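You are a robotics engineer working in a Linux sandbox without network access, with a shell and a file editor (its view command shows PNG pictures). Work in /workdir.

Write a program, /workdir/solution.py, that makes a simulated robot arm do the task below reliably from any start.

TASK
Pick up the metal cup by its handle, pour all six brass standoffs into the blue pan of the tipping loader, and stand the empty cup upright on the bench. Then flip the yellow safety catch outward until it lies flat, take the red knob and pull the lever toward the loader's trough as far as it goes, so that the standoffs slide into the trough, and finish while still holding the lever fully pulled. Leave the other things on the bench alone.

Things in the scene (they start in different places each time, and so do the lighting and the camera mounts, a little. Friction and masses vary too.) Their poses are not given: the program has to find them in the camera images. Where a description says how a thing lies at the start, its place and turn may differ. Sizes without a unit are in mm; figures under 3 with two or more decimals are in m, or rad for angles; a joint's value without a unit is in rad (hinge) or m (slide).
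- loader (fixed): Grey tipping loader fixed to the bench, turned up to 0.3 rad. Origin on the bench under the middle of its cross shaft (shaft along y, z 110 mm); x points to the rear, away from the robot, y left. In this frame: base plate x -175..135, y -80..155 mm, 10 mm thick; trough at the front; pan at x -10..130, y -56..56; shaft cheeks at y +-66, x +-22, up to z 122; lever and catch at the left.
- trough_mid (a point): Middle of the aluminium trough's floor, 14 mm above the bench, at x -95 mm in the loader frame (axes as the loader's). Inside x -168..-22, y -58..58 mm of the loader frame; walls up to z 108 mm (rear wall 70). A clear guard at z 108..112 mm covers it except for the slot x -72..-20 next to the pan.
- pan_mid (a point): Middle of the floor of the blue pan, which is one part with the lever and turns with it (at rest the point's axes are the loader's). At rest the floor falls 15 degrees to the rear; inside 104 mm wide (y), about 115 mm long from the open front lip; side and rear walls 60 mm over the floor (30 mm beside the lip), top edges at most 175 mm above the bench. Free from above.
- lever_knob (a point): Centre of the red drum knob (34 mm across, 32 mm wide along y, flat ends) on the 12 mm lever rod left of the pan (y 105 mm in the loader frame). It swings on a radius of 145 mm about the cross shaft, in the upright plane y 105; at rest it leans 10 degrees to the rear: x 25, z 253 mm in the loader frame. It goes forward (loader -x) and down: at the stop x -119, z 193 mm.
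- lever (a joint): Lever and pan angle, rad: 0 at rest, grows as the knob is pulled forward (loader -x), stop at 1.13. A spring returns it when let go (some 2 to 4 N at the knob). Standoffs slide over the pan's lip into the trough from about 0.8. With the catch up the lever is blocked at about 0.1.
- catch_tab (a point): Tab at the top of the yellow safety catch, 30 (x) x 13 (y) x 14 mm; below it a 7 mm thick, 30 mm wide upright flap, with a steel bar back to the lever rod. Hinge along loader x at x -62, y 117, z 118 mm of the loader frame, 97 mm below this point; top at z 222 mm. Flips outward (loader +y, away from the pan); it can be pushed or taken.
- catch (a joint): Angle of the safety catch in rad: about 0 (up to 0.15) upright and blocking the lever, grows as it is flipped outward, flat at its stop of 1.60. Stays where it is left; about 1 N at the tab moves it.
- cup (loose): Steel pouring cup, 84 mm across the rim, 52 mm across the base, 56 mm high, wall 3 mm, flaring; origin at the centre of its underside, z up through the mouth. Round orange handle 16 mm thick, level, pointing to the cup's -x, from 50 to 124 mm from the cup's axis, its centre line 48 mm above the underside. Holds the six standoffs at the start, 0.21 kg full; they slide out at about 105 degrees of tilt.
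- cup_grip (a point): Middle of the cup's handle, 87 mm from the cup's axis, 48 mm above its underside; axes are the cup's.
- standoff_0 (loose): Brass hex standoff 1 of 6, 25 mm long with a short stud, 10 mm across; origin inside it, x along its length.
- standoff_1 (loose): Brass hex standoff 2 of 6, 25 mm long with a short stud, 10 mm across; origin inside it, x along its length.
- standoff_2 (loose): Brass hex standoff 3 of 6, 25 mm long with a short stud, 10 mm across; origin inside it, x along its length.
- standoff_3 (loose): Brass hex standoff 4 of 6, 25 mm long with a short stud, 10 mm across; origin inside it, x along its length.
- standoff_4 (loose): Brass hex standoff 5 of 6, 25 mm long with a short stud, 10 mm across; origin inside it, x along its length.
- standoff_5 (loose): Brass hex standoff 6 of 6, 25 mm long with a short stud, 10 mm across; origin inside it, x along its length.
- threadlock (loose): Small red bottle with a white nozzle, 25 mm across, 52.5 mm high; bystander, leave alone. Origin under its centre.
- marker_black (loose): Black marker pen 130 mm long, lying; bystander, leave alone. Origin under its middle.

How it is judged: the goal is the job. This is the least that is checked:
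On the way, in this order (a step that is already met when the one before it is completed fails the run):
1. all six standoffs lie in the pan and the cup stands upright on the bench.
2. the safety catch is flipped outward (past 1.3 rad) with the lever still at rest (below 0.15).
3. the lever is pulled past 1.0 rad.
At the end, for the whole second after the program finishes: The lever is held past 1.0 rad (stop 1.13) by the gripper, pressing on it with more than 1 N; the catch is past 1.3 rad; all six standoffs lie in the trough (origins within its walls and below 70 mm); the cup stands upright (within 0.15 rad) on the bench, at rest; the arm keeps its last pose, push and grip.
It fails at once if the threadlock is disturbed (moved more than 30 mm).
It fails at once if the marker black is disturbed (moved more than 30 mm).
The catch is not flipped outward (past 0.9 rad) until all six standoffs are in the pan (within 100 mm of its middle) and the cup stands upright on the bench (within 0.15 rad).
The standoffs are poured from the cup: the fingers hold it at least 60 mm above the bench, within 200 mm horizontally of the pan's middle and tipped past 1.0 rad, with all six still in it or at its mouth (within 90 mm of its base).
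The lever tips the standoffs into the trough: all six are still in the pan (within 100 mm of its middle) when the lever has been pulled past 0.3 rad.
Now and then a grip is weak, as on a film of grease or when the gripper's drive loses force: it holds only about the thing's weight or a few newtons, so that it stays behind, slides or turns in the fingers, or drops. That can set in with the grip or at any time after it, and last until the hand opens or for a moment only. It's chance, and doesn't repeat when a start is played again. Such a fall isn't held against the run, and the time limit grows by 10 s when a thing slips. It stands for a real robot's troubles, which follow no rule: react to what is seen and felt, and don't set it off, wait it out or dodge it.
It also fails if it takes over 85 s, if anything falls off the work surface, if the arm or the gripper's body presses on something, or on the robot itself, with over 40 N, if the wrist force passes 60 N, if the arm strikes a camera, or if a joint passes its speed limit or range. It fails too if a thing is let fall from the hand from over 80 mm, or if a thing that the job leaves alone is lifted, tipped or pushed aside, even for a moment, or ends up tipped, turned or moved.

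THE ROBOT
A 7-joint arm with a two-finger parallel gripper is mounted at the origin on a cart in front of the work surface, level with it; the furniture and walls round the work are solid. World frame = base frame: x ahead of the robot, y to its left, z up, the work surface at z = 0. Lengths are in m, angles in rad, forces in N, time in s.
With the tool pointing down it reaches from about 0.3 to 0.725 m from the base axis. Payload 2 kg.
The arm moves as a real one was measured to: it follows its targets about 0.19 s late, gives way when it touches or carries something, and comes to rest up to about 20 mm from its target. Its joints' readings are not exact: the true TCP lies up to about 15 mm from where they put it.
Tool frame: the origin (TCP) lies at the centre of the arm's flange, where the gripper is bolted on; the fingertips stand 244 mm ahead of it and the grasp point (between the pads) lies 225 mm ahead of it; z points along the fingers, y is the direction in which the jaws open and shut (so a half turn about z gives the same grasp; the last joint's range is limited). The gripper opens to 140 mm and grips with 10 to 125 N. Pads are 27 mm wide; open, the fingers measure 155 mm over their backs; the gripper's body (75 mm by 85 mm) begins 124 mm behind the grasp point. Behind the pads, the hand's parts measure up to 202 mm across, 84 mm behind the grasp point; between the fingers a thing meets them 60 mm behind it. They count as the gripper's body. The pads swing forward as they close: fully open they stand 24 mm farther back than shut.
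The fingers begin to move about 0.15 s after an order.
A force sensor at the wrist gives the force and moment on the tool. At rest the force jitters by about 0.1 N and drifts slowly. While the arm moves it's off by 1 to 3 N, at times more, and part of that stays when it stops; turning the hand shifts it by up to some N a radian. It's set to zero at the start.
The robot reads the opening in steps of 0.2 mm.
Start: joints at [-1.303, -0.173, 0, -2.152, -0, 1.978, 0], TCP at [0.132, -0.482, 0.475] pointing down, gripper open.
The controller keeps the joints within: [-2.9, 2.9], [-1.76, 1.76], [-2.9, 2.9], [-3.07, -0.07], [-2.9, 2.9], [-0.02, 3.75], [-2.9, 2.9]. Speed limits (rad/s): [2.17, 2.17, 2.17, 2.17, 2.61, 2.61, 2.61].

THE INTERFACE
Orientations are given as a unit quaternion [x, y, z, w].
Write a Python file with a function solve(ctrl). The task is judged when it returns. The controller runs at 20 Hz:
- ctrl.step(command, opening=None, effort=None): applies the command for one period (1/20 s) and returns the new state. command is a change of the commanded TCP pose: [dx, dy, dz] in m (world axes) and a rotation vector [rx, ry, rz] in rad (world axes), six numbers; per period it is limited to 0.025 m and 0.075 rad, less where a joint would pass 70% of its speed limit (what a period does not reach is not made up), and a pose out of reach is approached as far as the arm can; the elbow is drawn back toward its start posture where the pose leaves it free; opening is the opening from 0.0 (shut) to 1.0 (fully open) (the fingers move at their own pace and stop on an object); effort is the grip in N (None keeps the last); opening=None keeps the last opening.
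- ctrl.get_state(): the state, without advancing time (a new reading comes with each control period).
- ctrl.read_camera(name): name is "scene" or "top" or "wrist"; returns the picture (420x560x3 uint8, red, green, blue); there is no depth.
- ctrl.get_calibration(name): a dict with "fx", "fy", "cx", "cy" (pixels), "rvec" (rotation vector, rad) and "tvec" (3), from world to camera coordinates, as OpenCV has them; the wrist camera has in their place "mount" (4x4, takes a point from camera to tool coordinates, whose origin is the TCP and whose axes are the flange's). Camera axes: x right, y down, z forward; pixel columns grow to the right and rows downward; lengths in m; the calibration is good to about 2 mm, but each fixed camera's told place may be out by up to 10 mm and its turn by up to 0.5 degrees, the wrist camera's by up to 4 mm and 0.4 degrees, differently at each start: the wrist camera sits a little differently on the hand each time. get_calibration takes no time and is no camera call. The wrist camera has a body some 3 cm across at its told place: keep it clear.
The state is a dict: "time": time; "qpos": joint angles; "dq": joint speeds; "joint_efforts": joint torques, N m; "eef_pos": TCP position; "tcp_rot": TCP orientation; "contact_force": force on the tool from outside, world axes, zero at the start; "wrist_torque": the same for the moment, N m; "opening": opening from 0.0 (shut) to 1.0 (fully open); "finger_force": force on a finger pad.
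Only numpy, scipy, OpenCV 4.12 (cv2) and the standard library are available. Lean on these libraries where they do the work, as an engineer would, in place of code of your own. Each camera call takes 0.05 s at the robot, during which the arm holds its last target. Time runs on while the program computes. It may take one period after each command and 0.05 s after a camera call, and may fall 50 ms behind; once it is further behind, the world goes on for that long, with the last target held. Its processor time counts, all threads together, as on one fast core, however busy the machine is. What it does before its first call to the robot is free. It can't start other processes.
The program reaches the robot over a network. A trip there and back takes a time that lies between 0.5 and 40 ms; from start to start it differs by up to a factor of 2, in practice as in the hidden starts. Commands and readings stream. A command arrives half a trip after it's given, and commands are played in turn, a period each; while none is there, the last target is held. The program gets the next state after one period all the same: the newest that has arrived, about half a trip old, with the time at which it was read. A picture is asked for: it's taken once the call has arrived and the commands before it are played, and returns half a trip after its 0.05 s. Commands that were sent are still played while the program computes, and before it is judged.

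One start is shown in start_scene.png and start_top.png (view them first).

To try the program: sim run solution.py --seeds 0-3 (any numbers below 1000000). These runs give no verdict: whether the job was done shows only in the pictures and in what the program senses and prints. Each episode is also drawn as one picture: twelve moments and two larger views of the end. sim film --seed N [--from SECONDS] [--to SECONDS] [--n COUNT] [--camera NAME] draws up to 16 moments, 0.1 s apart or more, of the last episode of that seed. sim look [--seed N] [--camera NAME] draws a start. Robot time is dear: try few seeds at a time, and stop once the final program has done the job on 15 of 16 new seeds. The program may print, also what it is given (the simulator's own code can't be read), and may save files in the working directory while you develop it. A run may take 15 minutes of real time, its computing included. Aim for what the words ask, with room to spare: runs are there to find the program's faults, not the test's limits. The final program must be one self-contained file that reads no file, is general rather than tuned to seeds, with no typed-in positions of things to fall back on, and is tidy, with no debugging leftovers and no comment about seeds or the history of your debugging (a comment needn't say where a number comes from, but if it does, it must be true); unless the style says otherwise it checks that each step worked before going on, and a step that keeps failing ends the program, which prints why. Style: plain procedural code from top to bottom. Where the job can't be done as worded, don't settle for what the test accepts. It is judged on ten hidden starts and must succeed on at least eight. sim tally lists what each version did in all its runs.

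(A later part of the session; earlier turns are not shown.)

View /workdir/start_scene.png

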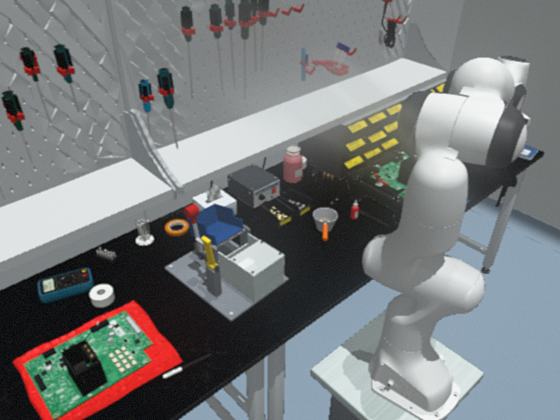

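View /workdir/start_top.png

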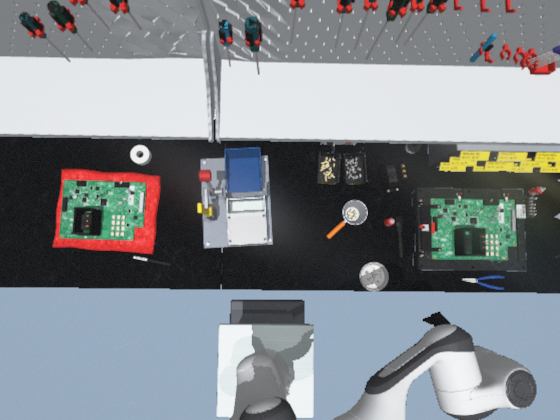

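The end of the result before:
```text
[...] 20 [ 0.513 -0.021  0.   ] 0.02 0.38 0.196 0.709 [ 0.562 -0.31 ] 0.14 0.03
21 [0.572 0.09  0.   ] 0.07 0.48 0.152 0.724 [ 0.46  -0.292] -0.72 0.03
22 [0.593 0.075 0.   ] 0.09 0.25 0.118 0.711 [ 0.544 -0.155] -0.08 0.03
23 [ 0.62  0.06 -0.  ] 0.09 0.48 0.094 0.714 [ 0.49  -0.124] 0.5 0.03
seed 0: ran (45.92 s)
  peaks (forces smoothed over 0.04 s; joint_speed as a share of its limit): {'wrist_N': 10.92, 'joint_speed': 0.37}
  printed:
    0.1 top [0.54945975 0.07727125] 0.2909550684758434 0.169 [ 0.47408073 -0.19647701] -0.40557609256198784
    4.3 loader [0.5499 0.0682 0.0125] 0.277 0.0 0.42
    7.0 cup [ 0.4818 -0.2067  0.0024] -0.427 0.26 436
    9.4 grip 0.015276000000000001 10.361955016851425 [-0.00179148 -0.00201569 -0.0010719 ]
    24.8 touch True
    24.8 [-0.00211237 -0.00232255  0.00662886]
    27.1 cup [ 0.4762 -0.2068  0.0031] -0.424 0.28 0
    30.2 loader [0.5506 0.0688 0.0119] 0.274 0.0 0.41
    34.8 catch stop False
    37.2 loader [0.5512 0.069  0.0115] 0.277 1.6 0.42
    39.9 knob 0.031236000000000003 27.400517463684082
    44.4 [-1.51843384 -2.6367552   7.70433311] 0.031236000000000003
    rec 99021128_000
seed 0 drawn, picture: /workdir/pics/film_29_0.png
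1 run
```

```bash
cd /workdir; cat > show.py <<'E'
import pickle,sys,glob,cv2,numpy as np
def load(k=None):
    f=sorted(glob.glob('rec/*.pkl'),key=lambda f:f[-7:]);return pickle.load(open(f[-1] if k is None else [x for x in f if int(x[-7:-4])==int(k)][0],'rb'))
if __name__=='__main__':
    D=load(sys.argv[1] if len(sys.argv)>1 else None);ims=[]
    sel=D['shots'] if len(sys.argv)<3 else [D['shots'][int(i)] for i in sys.argv[2].split(',')]
    for n,im,st in sel:
        im=im[:,:,::-1].copy();cv2.putText(im,'%.1f'%st['time'],(5,20),0,.7,(0,255,0),2);ims.append(im)
    w=3 if len(ims)<=9 else 4
    while len(ims)%w: ims.append(ims[0]*0)
    cv2.imwrite('m0.png',np.vstack([np.hstack(ims[i:i+w]) for i in range(0,len(ims),w)]))
E
python3 show.py; python3 -c "import matplotlib; print(matplotlib.__version__)"
```

View /workdir/m0.png

View /workdir/pics/film_29_0.png

```text
Traceback (most recent call last):
  File "<string>", line 1, in <module>
    import matplotlib; print(matplotlib.__version__)
    ^^^^^^^^^^^^^^^^^
ModuleNotFoundError: No module named 'matplotlib'
```

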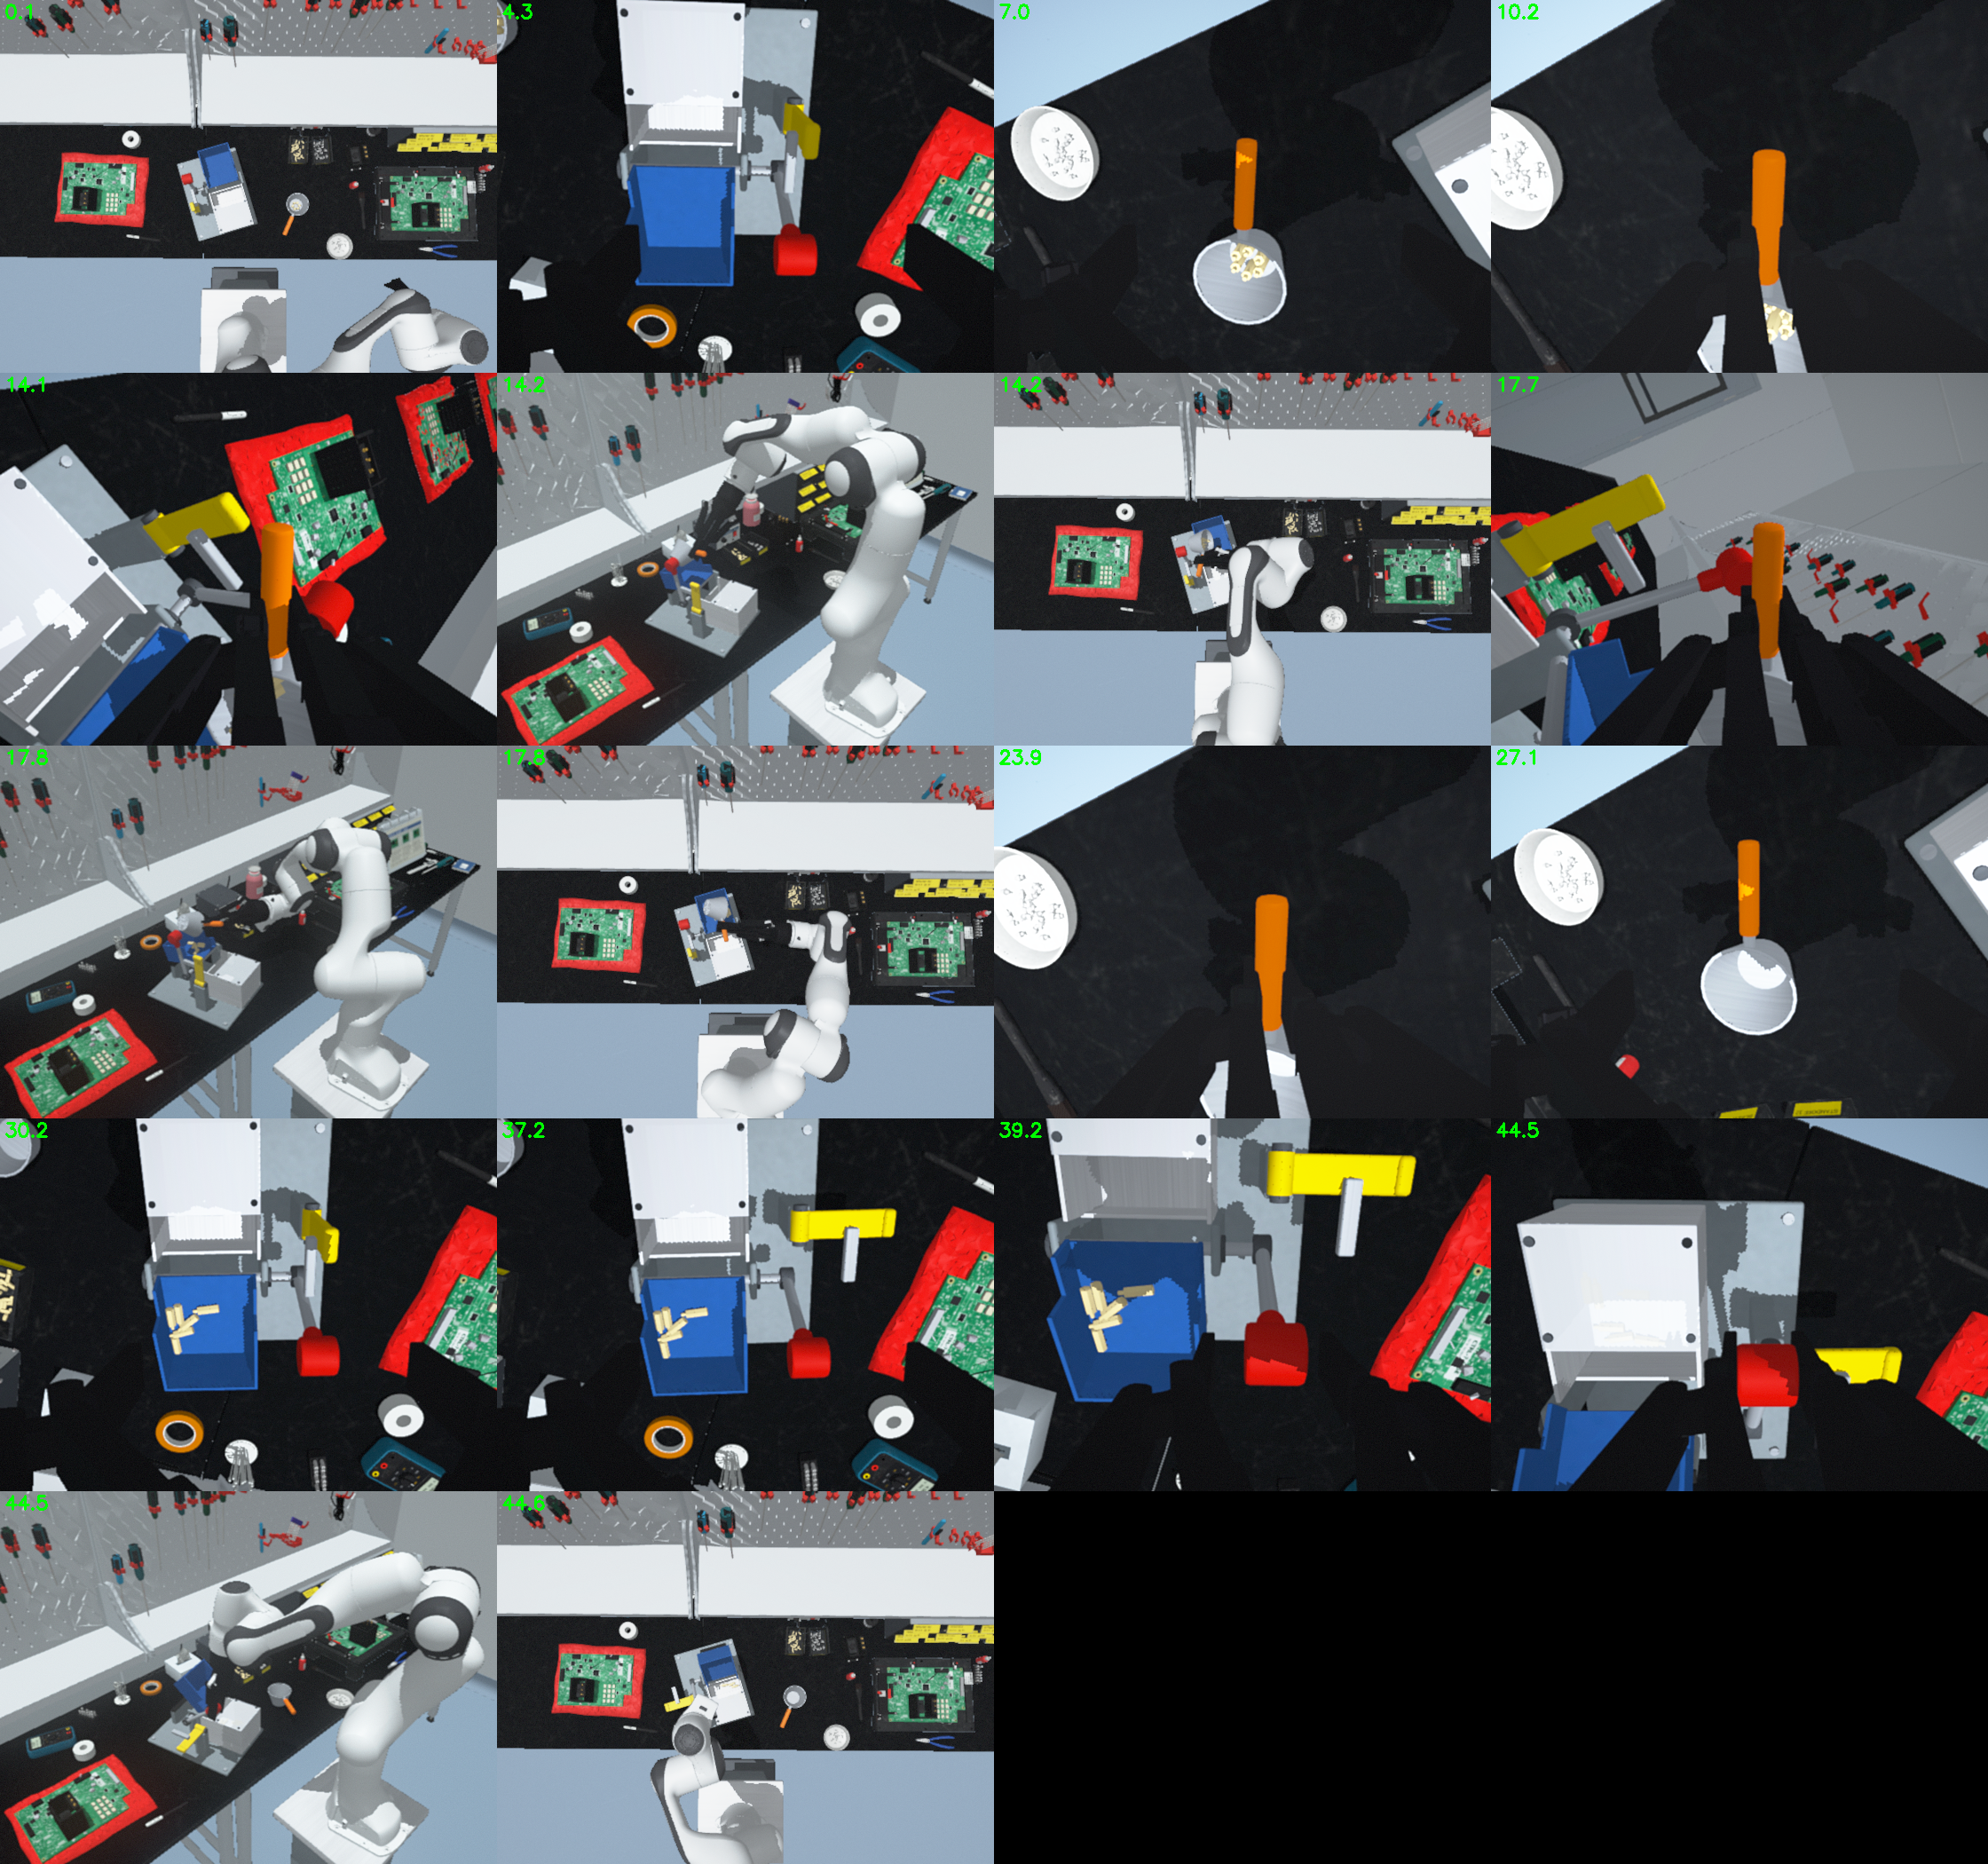

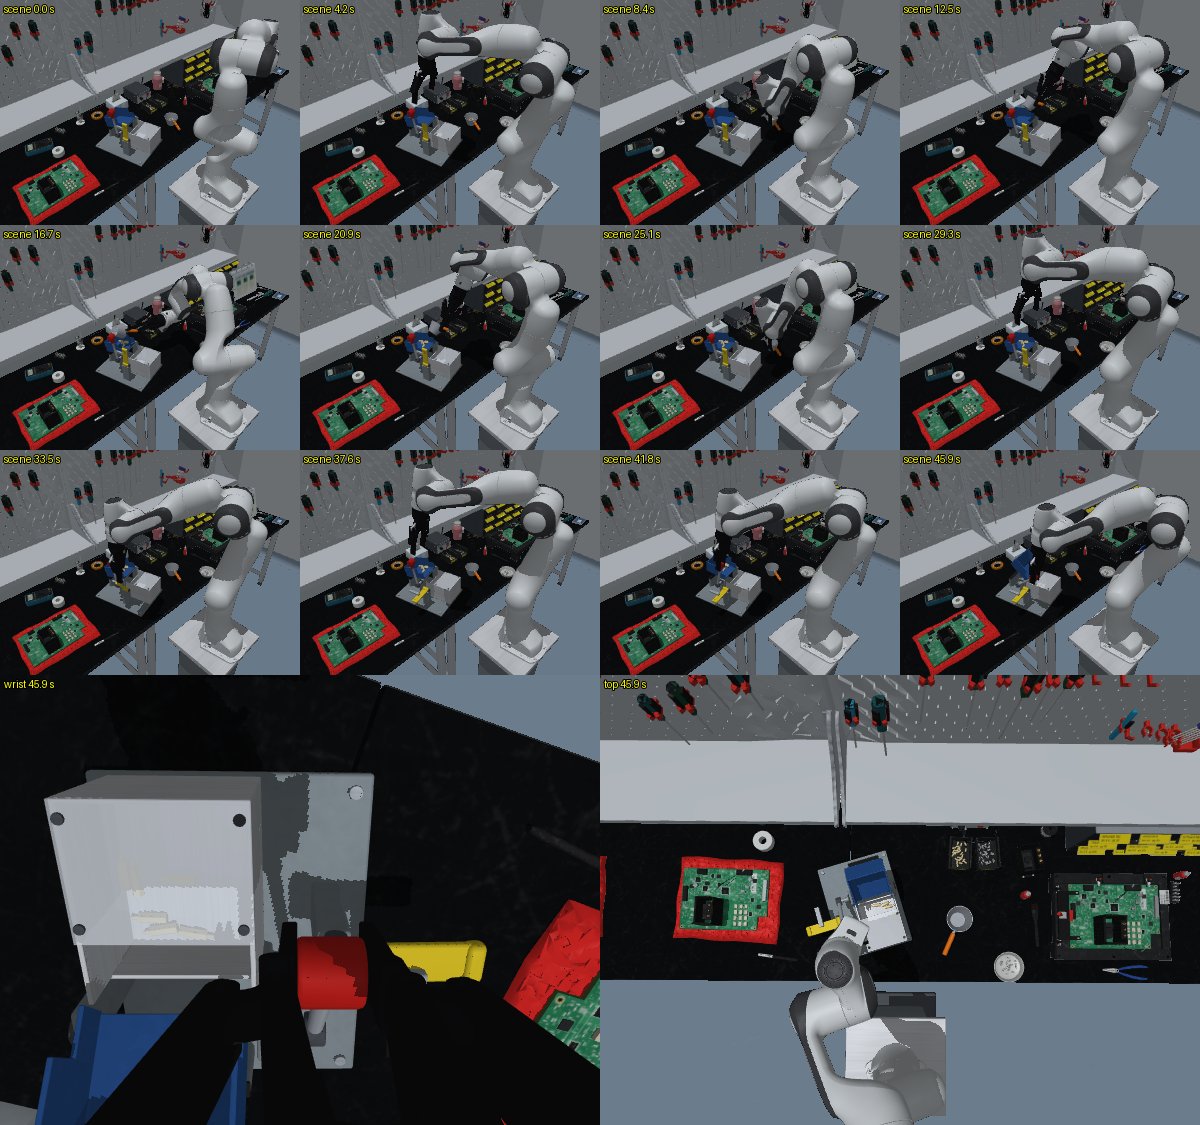

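```bash
cd /workdir; cat > logv.py <<'E'
import sys,numpy as np
from show import load
from scipy.spatial.transform import Rotation as Rot
np.set_printoptions(linewidth=200,suppress=True,precision=2,floatmode='fixed')
D=load(sys.argv[1]);t0,t1,k=float(sys.argv[2]),float(sys.argv[3]),int(sys.argv[4])
p=D['s0']['eef_pos'].copy();R=Rot.from_quat(D['s0']['tcp_rot'])
for i,(c,o,e,s) in enumerate(D['log']):
    p=p+c[:3];R=Rot.from_rotvec(c[3:])*R
    if t0<=s['time']<=t1 and i%k==0:
        Rm=Rot.from_quat(s['tcp_rot']);g=s['eef_pos']+Rm.apply([0,0,.225]);z=Rm.apply([0,0,1])
        print('%.2f'%s['time'],(g*1e3).round().astype(int),((p+R.apply([0,0,.225])-g)*1e3).round().astype(int),'F',s['contact_force'],'M',s['wrist_torque']-1.85*np.cross(z,[0,0,-1]),'gap %.1f ff %.1f'%(s['opening']*140,s['finger_force']))
E
python3 logv.py 0 8.2 26 4;python3 logv.py 0 31.5 45 4
```

```text
8.28 [ 403 -172   53] [10 -6 -4] F [-2.48 -0.90 -1.30] M [ 0.06  0.12 -0.03] gap 49.9 ff 0.0
8.47 [ 405 -173   48] [11 -6  1] F [-2.48 -0.85 -0.68] M [ 0.07  0.08 -0.02] gap 49.9 ff 0.0
8.68 [ 408 -174   49] [ 9 -4  0] F [-2.40 -0.91 -1.08] M [ 0.05  0.07 -0.01] gap 49.9 ff 0.0
8.88 [ 410 -176   50] [ 8 -3 -1] F [-2.37 -0.74 -1.11] M [ 0.06  0.08 -0.02] gap 34.0 ff 0.0
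9.07 [ 410 -176   50] [ 8 -2 -1] F [-5.52  0.71  3.96] M [-0.07  0.91 -0.33] gap 12.3 ff 78.0
9.28 [ 410 -176   50] [ 8 -2 -1] F [-2.59 -0.25 -0.01] M [ 0.11  0.09 -0.00] gap 15.3 ff 11.7
9.47 [ 410 -176   50] [ 8 -2  0] F [-2.82 -0.29 -0.23] M [ 0.10  0.21 -0.06] gap 15.3 ff 10.4
9.68 [ 410 -176   50] [ 8 -2 13] F [-3.56 -0.68 -0.75] M [ 0.14  0.36 -0.10] gap 15.3 ff 10.3
9.88 [ 413 -176   53] [ 4 -3 17] F [-3.15 -0.62 -1.42] M [ 0.14  0.28 -0.09] gap 15.3 ff 10.2
10.07 [ 417 -175   58] [ 1 -4 12] F [-2.55 -0.55 -2.77] M [ 0.36  0.24 -0.01] gap 12.1 ff 80.5
10.35 [ 417 -175   58] [-1 -4 23] F [-2.29 -0.79 -3.12] M [ 0.36  0.27 -0.01] gap 12.1 ff 80.5
10.55 [ 414 -174   64] [ 0 -4 72] F [-2.53 -0.50 -5.10] M [ 0.54  0.35 -0.03] gap 12.1 ff 80.5
10.75 [ 417 -178  109] [-2  0 86] F [-2.44 -1.81 -3.95] M [ 0.42  0.24 -0.02] gap 12.1 ff 80.5
10.95 [ 421 -180  177] [-6  3 38] F [-0.93 -1.35 -1.59] M [0.25 0.14 0.01] gap 12.1 ff 80.5
11.15 [ 418 -178  210] [-1 16 11] F [-2.89 -0.83 -2.05] M [ 0.21  0.25 -0.04] gap 12.1 ff 80.5
11.35 [ 415 -162  210] [10 30 21] F [-3.28 -0.78 -3.65] M [ 0.29  0.36 -0.04] gap 12.1 ff 80.6
11.55 [ 420 -132  219] [18 40 26] F [-2.73 -0.69 -3.38] M [ 0.12  0.30 -0.01] gap 12.1 ff 80.6
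11.75 [430 -93 236] [21 45 24] F [-2.22 -1.70 -1.86] M [-0.14  0.28 -0.02] gap 12.1 ff 80.6
11.95 [443 -50 251] [22 45 23] F [-1.01 -1.20 -2.10] M [-0.26  0.25  0.03] gap 12.1 ff 80.5
12.15 [457  -8 264] [20 40 22] F [-1.24 -0.88 -1.60] M [-0.43  0.23  0.04] gap 12.1 ff 80.6
12.35 [469  28 275] [15 30 20] F [-1.79 -0.16 -1.37] M [-0.56  0.21  0.05] gap 12.1 ff 80.7
12.55 [479  54 281] [ 9 15 17] F [-2.13 -0.01 -0.56] M [-0.62  0.19  0.05] gap 12.1 ff 80.7
12.75 [484  65 283] [14 26 12] F [-2.73 -1.28 -0.77] M [-0.80  0.22  0.06] gap 12.1 ff 80.8
12.95 [489  83 286] [19 29  6] F [-2.81 -2.17 -0.22] M [-0.77  0.26  0.10] gap 12.1 ff 80.8
13.15 [496 106 282] [14  6  9] F [-1.46  0.27 -1.20] M [-0.63  0.15  0.05] gap 12.1 ff 80.8
13.35 [498 110 279] [15  3 12] F [-2.55 -1.24 -0.90] M [-0.82  0.19  0.07] gap 12.1 ff 80.8
13.55 [502 110 281] [14  4 12] F [-2.72 -0.40 -0.90] M [-0.75  0.19  0.08] gap 12.1 ff 80.8
13.75 [505 109 282] [11  4 11] F [-2.31 -0.92 -0.96] M [-0.77  0.17  0.04] gap 12.1 ff 80.8
13.95 [506 110 282] [10  4 11] F [-2.78 -0.64 -0.83] M [-0.77  0.20  0.07] gap 12.1 ff 80.8
14.38 [506 111 282] [10  3 11] F [-2.64 -0.72 -0.72] M [-0.76  0.20  0.07] gap 12.1 ff 80.8
14.57 [507 112 282] [10  0  8] F [-2.61 -0.76 -0.58] M [-0.73  0.21  0.09] gap 12.1 ff 80.8
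14.78 [512 111 280] [ 7 -4  7] F [-1.97 -0.57 -0.16] M [-0.76  0.18  0.03] gap 12.1 ff 80.8
14.97 [514 108 275] [ 7 -6  7] F [-2.49 -0.18 -0.55] M [-0.78  0.21  0.07] gap 12.1 ff 80.7
15.18 [514 102 270] [10 -7  7] F [-2.45 -0.68 -0.20] M [-0.87  0.21  0.09] gap 12.1 ff 80.8
15.38 [517  97 265] [12 -8  6] F [-2.21 -1.59 -0.17] M [-0.91  0.22  0.08] gap 12.1 ff 80.8
15.57 [522  90 258] [10 -8  8] F [-2.10 -1.80  0.16] M [-0.96  0.20  0.05] gap 12.1 ff 80.8
15.78 [526  83 251] [ 9 -7 10] F [-2.21 -1.18 -0.49] M [-1.02  0.21  0.07] gap 12.1 ff 80.9
15.97 [529  78 246] [ 7 -8 12] F [-2.23 -1.22 -0.21] M [-1.02  0.20  0.07] gap 12.1 ff 80.9
16.18 [531  73 241] [ 5 -9 15] F [-2.21 -1.87  0.12] M [-0.96  0.18  0.05] gap 12.1 ff 81.2
16.38 [532  69 239] [ 4 -9 16] F [-2.70 -2.40  0.45] M [-0.78  0.14  0.08] gap 12.1 ff 81.5
16.57 [532  65 238] [ 3 -9 15] F [-2.27 -2.19  0.51] M [-0.77  0.14  0.05] gap 12.1 ff 81.5
16.77 [532  61 236] [ 2 -7 16] F [-2.41 -2.19  0.46] M [-0.79  0.15  0.06] gap 12.1 ff 81.5
16.98 [534  59 236] [-1 -5 16] F [-2.42 -2.56  0.27] M [-0.80  0.15  0.04] gap 12.1 ff 81.5
17.18 [535  57 241] [-5 -4 11] F [-2.23 -2.23  0.70] M [-0.74  0.14  0.02] gap 12.1 ff 81.5
17.38 [533  56 244] [-6 -2  4] F [-2.09 -2.79  0.50] M [-0.72  0.14  0.03] gap 12.1 ff 81.5
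17.57 [530  56 244] [-4  0  0] F [-2.63 -2.67  0.22] M [-0.72  0.13  0.06] gap 12.1 ff 81.5
17.99 [529  57 238] [-3  0  4] F [-2.30 -2.22  0.84] M [-0.73  0.13  0.05] gap 12.1 ff 81.5
18.19 [530  58 236] [-3  3  8] F [-2.70 -2.81  0.50] M [-0.73  0.13  0.07] gap 12.1 ff 81.5
18.39 [533  60 233] [-7  7 16] F [-2.27 -2.54  0.30] M [-0.84  0.14  0.05] gap 12.1 ff 81.5
18.59 [536  63 238] [-12  12  18] F [-2.61 -2.13  0.25] M [-0.84  0.14  0.03] gap 12.1 ff 81.3
18.79 [535  69 249] [-16  16  14] F [-1.91 -2.21  0.81] M [-0.79  0.13  0.03] gap 12.1 ff 81.4
18.99 [531  78 259] [-18  16  10] F [-2.33 -2.65  0.23] M [-0.77  0.13  0.06] gap 12.1 ff 81.4
19.19 [525  91 267] [-19  12   9] F [-2.97 -1.30  0.60] M [-0.77  0.14  0.06] gap 12.1 ff 81.4
19.39 [516 102 275] [-15   7   6] F [-2.28 -1.16  0.16] M [-0.69  0.14  0.08] gap 12.1 ff 81.4
19.59 [507 109 281] [-11   2   3] F [-2.28 -0.33  0.19] M [-0.64  0.15  0.08] gap 12.1 ff 81.4
19.79 [501 114 283] [-5 -2  1] F [-2.74 -0.61  0.31] M [-0.60  0.16  0.09] gap 12.1 ff 81.3
19.99 [499 115 283] [ -7 -19   3] F [-1.94  0.06  0.48] M [-0.53  0.14  0.07] gap 12.1 ff 81.3
20.19 [497 100 280] [-17 -30  12] F [-1.63  0.27  0.01] M [-0.54  0.09  0.01] gap 12.1 ff 81.3
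20.39 [491  71 283] [-14  -8   9] F [-2.41 -1.72  0.27] M [-0.73  0.21  0.07] gap 12.1 ff 81.3
20.59 [486  57 283] [-17 -16   3] F [-1.45 -0.73 -0.69] M [-0.59  0.13  0.03] gap 12.1 ff 81.3
20.79 [474  41 278] [-16 -34  -4] F [-2.31 -0.72 -0.29] M [-0.44  0.14  0.06] gap 12.1 ff 81.3
20.99 [462   6 268] [-17 -42  -8] F [-2.27 -1.23 -0.23] M [-0.41  0.14  0.04] gap 12.1 ff 81.3
21.19 [449 -36 256] [-18 -43 -10] F [-1.67 -0.69  0.05] M [-0.30  0.16  0.04] gap 12.1 ff 81.3
21.39 [436 -78 242] [-17 -42 -10] F [-2.75 -0.23 -1.18] M [-0.18  0.19  0.02] gap 12.1 ff 81.2
21.59 [ 424 -113  228] [-15 -39  -6] F [-2.49  0.08 -1.83] M [0.02 0.19 0.01] gap 12.1 ff 81.2
21.79 [ 413 -144  215] [ -9 -28   0] F [-2.55  0.29 -1.77] M [ 0.13  0.22 -0.01] gap 12.1 ff 81.2
21.99 [ 404 -162  207] [ -1 -14  -1] F [-2.70 -0.79 -2.41] M [ 0.17  0.24 -0.03] gap 12.1 ff 81.2
22.19 [ 403 -169  200] [  2  -9 -46] F [-2.11 -0.26 -0.79] M [ 0.15  0.16 -0.01] gap 12.1 ff 81.2
22.39 [ 402 -175  163] [  4  -3 -69] F [-2.74 -0.21 -1.29] M [ 0.16  0.19 -0.02] gap 12.1 ff 81.2
22.59 [ 397 -177  103] [  9  -1 -28] F [-3.47 -0.68 -3.05] M [ 0.31  0.26 -0.04] gap 12.1 ff 81.2
22.79 [ 394 -173   68] [16 -5  5] F [-2.41 -0.64 -4.01] M [ 0.36  0.23 -0.03] gap 12.1 ff 81.2
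22.99 [ 398 -173   67] [19 -6  8] F [-3.05 -0.65 -2.44] M [ 0.25  0.21 -0.03] gap 12.1 ff 81.2
23.19 [ 408 -175   72] [14 -4  3] F [-3.13 -0.44 -2.40] M [ 0.25  0.19 -0.01] gap 12.1 ff 81.2
23.39 [ 414 -176   73] [ 8 -4  1] F [-2.39 -0.63 -2.36] M [ 0.24  0.17 -0.01] gap 12.1 ff 81.2
23.59 [ 414 -175   70] [ 6 -4  3] F [-1.97 -0.92 -2.30] M [ 0.25  0.22 -0.03] gap 12.1 ff 81.2
23.79 [ 414 -175   69] [ 5 -4  4] F [-2.58 -0.97 -2.24] M [ 0.24  0.21 -0.03] gap 12.1 ff 81.2
24.07 [ 414 -175   69] [ 4 -4  2] F [-2.30 -0.81 -2.78] M [ 0.25  0.20 -0.02] gap 12.1 ff 81.2
24.27 [ 414 -175   69] [ 4 -3 -2] F [-2.11 -1.00 -2.21] M [ 0.23  0.18 -0.01] gap 12.1 ff 81.2
24.48 [ 412 -176   66] [ 6 -2 -5] F [-2.75 -0.87 -2.03] M [ 0.25  0.19 -0.01] gap 12.1 ff 81.2
24.68 [ 409 -177   60] [ 9 -2 -6] F [-2.65 -0.45 -1.92] M [ 0.26  0.22 -0.02] gap 12.1 ff 81.2
24.88 [ 409 -177   55] [ 9 -1 -5] F [-5.76  1.65  3.82] M [ 0.20  0.74 -0.24] gap 12.1 ff 81.9
25.07 [ 410 -177   54] [ 8 -1 -4] F [-2.22 -0.69 -0.83] M [ 0.06  0.08 -0.01] gap 40.6 ff 0.0
25.27 [ 409 -177   51] [ 9 -1 -1] F [-2.48 -0.87 -0.86] M [ 0.06  0.09 -0.02] gap 49.9 ff 0.0
25.48 [ 409 -177   51] [8 2 8] F [-2.27 -0.56 -0.85] M [ 0.05  0.08 -0.01] gap 49.9 ff 0.0
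25.68 [ 413 -173   53] [ 2 13 45] F [-2.76 -1.23 -1.97] M [ 0.04  0.07 -0.01] gap 49.9 ff 0.0
25.88 [ 420 -159   79] [-3  5 38] F [-2.00 -0.74 -0.75] M [0.08 0.03 0.00] gap 49.9 ff 0.0
31.63 [462 138 240] [ 4 -1 -4] F [-3.33 -1.70 -0.25] M [-0.16  0.08  0.04] gap 0.0 ff 0.0
31.83 [463 138 235] [ 5 -2  0] F [-3.06 -1.77 -0.21] M [-0.15  0.07  0.04] gap 0.0 ff 0.0
32.03 [464 138 235] [ 6 -2  0] F [-3.00 -1.90  0.19] M [-0.15  0.07  0.03] gap 0.0 ff 0.0
32.23 [464 138 235] [5 1 0] F [-3.09 -2.02 -0.06] M [-0.17  0.06  0.03] gap 0.0 ff 0.0
32.43 [464 140 235] [5 6 2] F [-3.11 -2.39 -0.23] M [-0.19  0.06  0.03] gap 0.0 ff 0.0
32.63 [462 146 235] [ 4 10  3] F [-2.90 -2.88  0.12] M [-0.19  0.06  0.03] gap 0.0 ff 0.0
32.83 [459 155 235] [ 3 15  2] F [-3.34 -2.95  0.52] M [-0.39  0.02  0.03] gap -0.0 ff 0.4
33.03 [456 167 234] [ 3 19 -1] F [-2.98 -2.92 -0.39] M [-0.41 -0.03  0.02] gap -0.0 ff 0.3
33.23 [451 182 231] [ 3 20 -5] F [-2.75 -2.94 -0.06] M [-0.42  0.06  0.03] gap -0.0 ff 0.3
33.43 [448 198 226] [  3  19 -10] F [-3.31 -3.00  0.66] M [-0.40  0.11  0.04] gap -0.0 ff 0.3
33.63 [445 214 217] [  2  15 -14] F [-2.95 -2.45  0.10] M [-0.34  0.12  0.04] gap -0.0 ff 0.3
33.83 [443 228 206] [  1  11 -17] F [-2.70 -2.57  0.60] M [-0.28  0.15  0.04] gap -0.0 ff 0.2
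34.03 [440 238 191] [  1   8 -17] F [-3.59 -2.34  1.00] M [-0.20  0.16  0.03] gap -0.0 ff 0.2
34.23 [438 245 177] [  2   4 -15] F [-3.26 -2.30  0.30] M [-0.15  0.11  0.04] gap -0.0 ff 0.2
34.43 [437 249 164] [  2   2 -12] F [-3.22 -2.14  0.37] M [-0.18  0.01  0.03] gap -0.0 ff 0.2
34.63 [437 250 154] [ 1  0 -8] F [-3.00 -1.84  0.40] M [-0.17 -0.03  0.03] gap -0.0 ff 0.2
34.83 [436 251 148] [ 2 -1 -4] F [-3.32 -2.57  4.77] M [-0.34  0.19  0.04] gap -0.0 ff 2.9
35.03 [436 251 148] [ 2 -1 -4] F [-4.21 -2.96  4.13] M [-0.43  0.46  0.05] gap -0.0 ff 2.1
35.23 [436 251 148] [ 1 -2 -2] F [-3.98 -2.86  3.88] M [-0.43  0.45  0.05] gap -0.0 ff 1.9
35.43 [436 252 148] [ 1 -2 36] F [-3.37 -2.71 -0.29] M [-0.23  0.18  0.04] gap -0.0 ff 0.2
35.63 [438 253 168] [-1 -4 79] F [-2.87 -1.66 -2.96] M [-0.14  0.09  0.03] gap 0.0 ff 0.0
35.83 [441 254 230] [-4 -5 67] F [-2.84 -0.70 -0.53] M [-0.12  0.03  0.03] gap -0.0 ff 0.0
36.03 [440 253 289] [ -1 -11  19] F [-3.22 -1.87  2.43] M [-0.14  0.05  0.03] gap -0.0 ff 0.0
36.23 [443 248 306] [ 15 -46  22] F [-3.97 -0.43 -0.88] M [0.06 0.13 0.05] gap 28.5 ff 0.0
36.43 [460 215 318] [ 21 -64  37] F [-3.76 -0.55 -1.23] M [0.00 0.14 0.05] gap 78.7 ff 0.0
36.63 [485 161 344] [ 12 -43  27] F [-2.81 -2.51 -0.08] M [-0.23  0.05  0.01] gap 128.6 ff 0.0
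36.83 [498 123 365] [ 0 -7  7] F [-2.65 -3.94  0.83] M [-0.39  0.02 -0.03] gap 140.0 ff 0.0
37.03 [498 120 368] [-1 -3  4] F [-2.66 -2.03 -0.72] M [-0.17  0.08  0.02] gap 140.0 ff 0.0
37.31 [498 121 368] [ 11  12 -11] F [-2.87 -2.53 -0.51] M [-0.20  0.11  0.01] gap 140.0 ff 0.0
37.51 [503 132 361] [ 32  37 -35] F [-4.08 -3.94  0.34] M [-0.30  0.20  0.01] gap 99.0 ff 0.0
37.71 [522 160 329] [16 12 -9] F [-2.28 -0.78 -1.36] M [-0.02  0.07  0.06] gap 60.0 ff 0.0
37.91 [531 169 309] [11  5 -3] F [-2.78 -2.72 -0.52] M [-0.21  0.07  0.02] gap 60.0 ff 0.0
38.11 [537 171 303] [ 10   5 -15] F [-3.56 -2.09  0.13] M [-0.14  0.13  0.03] gap 60.0 ff 0.0
38.31 [543 173 290] [  6   4 -19] F [-2.76 -2.02 -0.31] M [-0.19  0.08  0.01] gap 60.0 ff 0.0
38.51 [547 175 272] [ 3  4 -6] F [-3.21 -2.07 -0.69] M [-0.15  0.10  0.03] gap 60.0 ff 0.0
38.71 [549 175 264] [1 4 1] F [-2.92 -1.67 -0.81] M [-0.16  0.11  0.02] gap 60.0 ff 0.0
38.91 [549 176 264] [0 4 2] F [-2.89 -2.06 -0.53] M [-0.17  0.09  0.03] gap 60.0 ff 0.0
39.11 [548 177 264] [-1  3  2] F [-3.20 -1.36 -0.55] M [-0.14  0.11  0.03] gap 60.0 ff 0.0
39.39 [548 178 264] [-1  2  2] F [-3.20 -1.44 -0.51] M [-0.15  0.11  0.03] gap 55.9 ff 0.0
39.59 [548 180 264] [0 0 2] F [-3.87 -1.87  1.34] M [-0.63  0.07 -0.19] gap 31.2 ff 27.4
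39.79 [548 180 264] [0 0 2] F [-4.00 -1.76  1.49] M [-0.54  0.10 -0.18] gap 31.2 ff 27.4
39.99 [548 180 264] [0 0 2] F [-3.78 -1.84  1.34] M [-0.55  0.10 -0.19] gap 31.2 ff 27.4
40.19 [548 180 264] [-4 -1  2] F [-3.70 -1.77  1.39] M [-0.55  0.09 -0.19] gap 31.2 ff 27.4
40.39 [547 180 264] [-9 -2  3] F [-2.60 -1.25 -0.23] M [-0.45 -0.33 -0.17] gap 31.2 ff 27.3
40.59 [547 180 264] [-17  -5   4] F [-0.00 -0.45 -1.24] M [-0.21 -0.97 -0.20] gap 31.2 ff 27.1
40.79 [544 179 264] [-25  -7   3] F [ 1.70 -0.44 -2.80] M [-0.36 -1.86 -0.16] gap 31.2 ff 27.0
40.99 [539 178 265] [-31  -9   2] F [ 1.91 -0.99 -1.78] M [-0.14 -1.83 -0.36] gap 31.2 ff 26.6
41.19 [527 174 266] [-33  -9  -1] F [ 2.10 -1.11 -1.73] M [-0.24 -1.85 -0.39] gap 31.2 ff 26.1
41.39 [514 170 266] [-33  -9  -5] F [ 2.49 -1.06 -0.73] M [-0.28 -1.98 -0.39] gap 31.2 ff 26.1
41.59 [502 167 265] [-34  -9  -9] F [ 2.27 -1.83  0.04] M [-0.35 -2.08 -0.41] gap 31.2 ff 26.1
41.79 [488 163 262] [-34  -9 -14] F [ 1.74 -1.67  1.85] M [-0.41 -2.12 -0.41] gap 31.2 ff 26.3
41.99 [475 159 259] [-33  -9 -18] F [ 1.84 -2.06  3.13] M [-0.49 -2.09 -0.41] gap 31.2 ff 26.4
42.19 [463 155 254] [-31  -8 -22] F [ 1.52 -2.36  4.71] M [-0.60 -1.98 -0.40] gap 31.2 ff 26.7
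42.39 [451 152 248] [-28  -7 -25] F [-0.20 -2.78  6.66] M [-0.72 -1.73 -0.40] gap 31.2 ff 27.0
42.59 [440 149 240] [-25  -6 -26] F [-1.50 -3.63  8.05] M [-0.86 -1.37 -0.39] gap 31.2 ff 27.4
42.79 [430 146 233] [-20  -5 -26] F [-2.77 -3.93  8.99] M [-0.97 -0.97 -0.38] gap 31.2 ff 27.8
42.99 [420 143 224] [-15  -4 -24] F [-3.35 -4.16  7.70] M [-1.38 -0.52 -0.32] gap 31.2 ff 27.9
43.19 [412 141 215] [ -9  -2 -19] F [-6.39 -4.19  9.66] M [-1.26  0.09 -0.21] gap 31.2 ff 28.8
43.39 [409 140 211] [ -7  -1 -16] F [-5.60 -4.53  9.05] M [-1.23 -0.19 -0.30] gap 31.2 ff 28.8
43.59 [408 140 210] [ -6  -1 -16] F [-5.71 -4.30  9.04] M [-1.21 -0.21 -0.30] gap 31.2 ff 28.8
43.79 [408 140 210] [ -6  -1 -16] F [-5.73 -4.44  9.29] M [-1.21 -0.20 -0.29] gap 31.2 ff 28.8
43.99 [408 140 210] [ -6  -1 -16] F [-5.84 -4.55  9.38] M [-1.21 -0.20 -0.29] gap 31.2 ff 28.8
44.19 [408 140 210] [ -6  -1 -16] F [-5.64 -4.33  9.28] M [-1.21 -0.20 -0.29] gap 31.2 ff 28.8
44.39 [408 140 210] [ -6  -1 -16] F [-5.60 -4.40  9.15] M [-1.20 -0.20 -0.30] gap 31.2 ff 28.8
```

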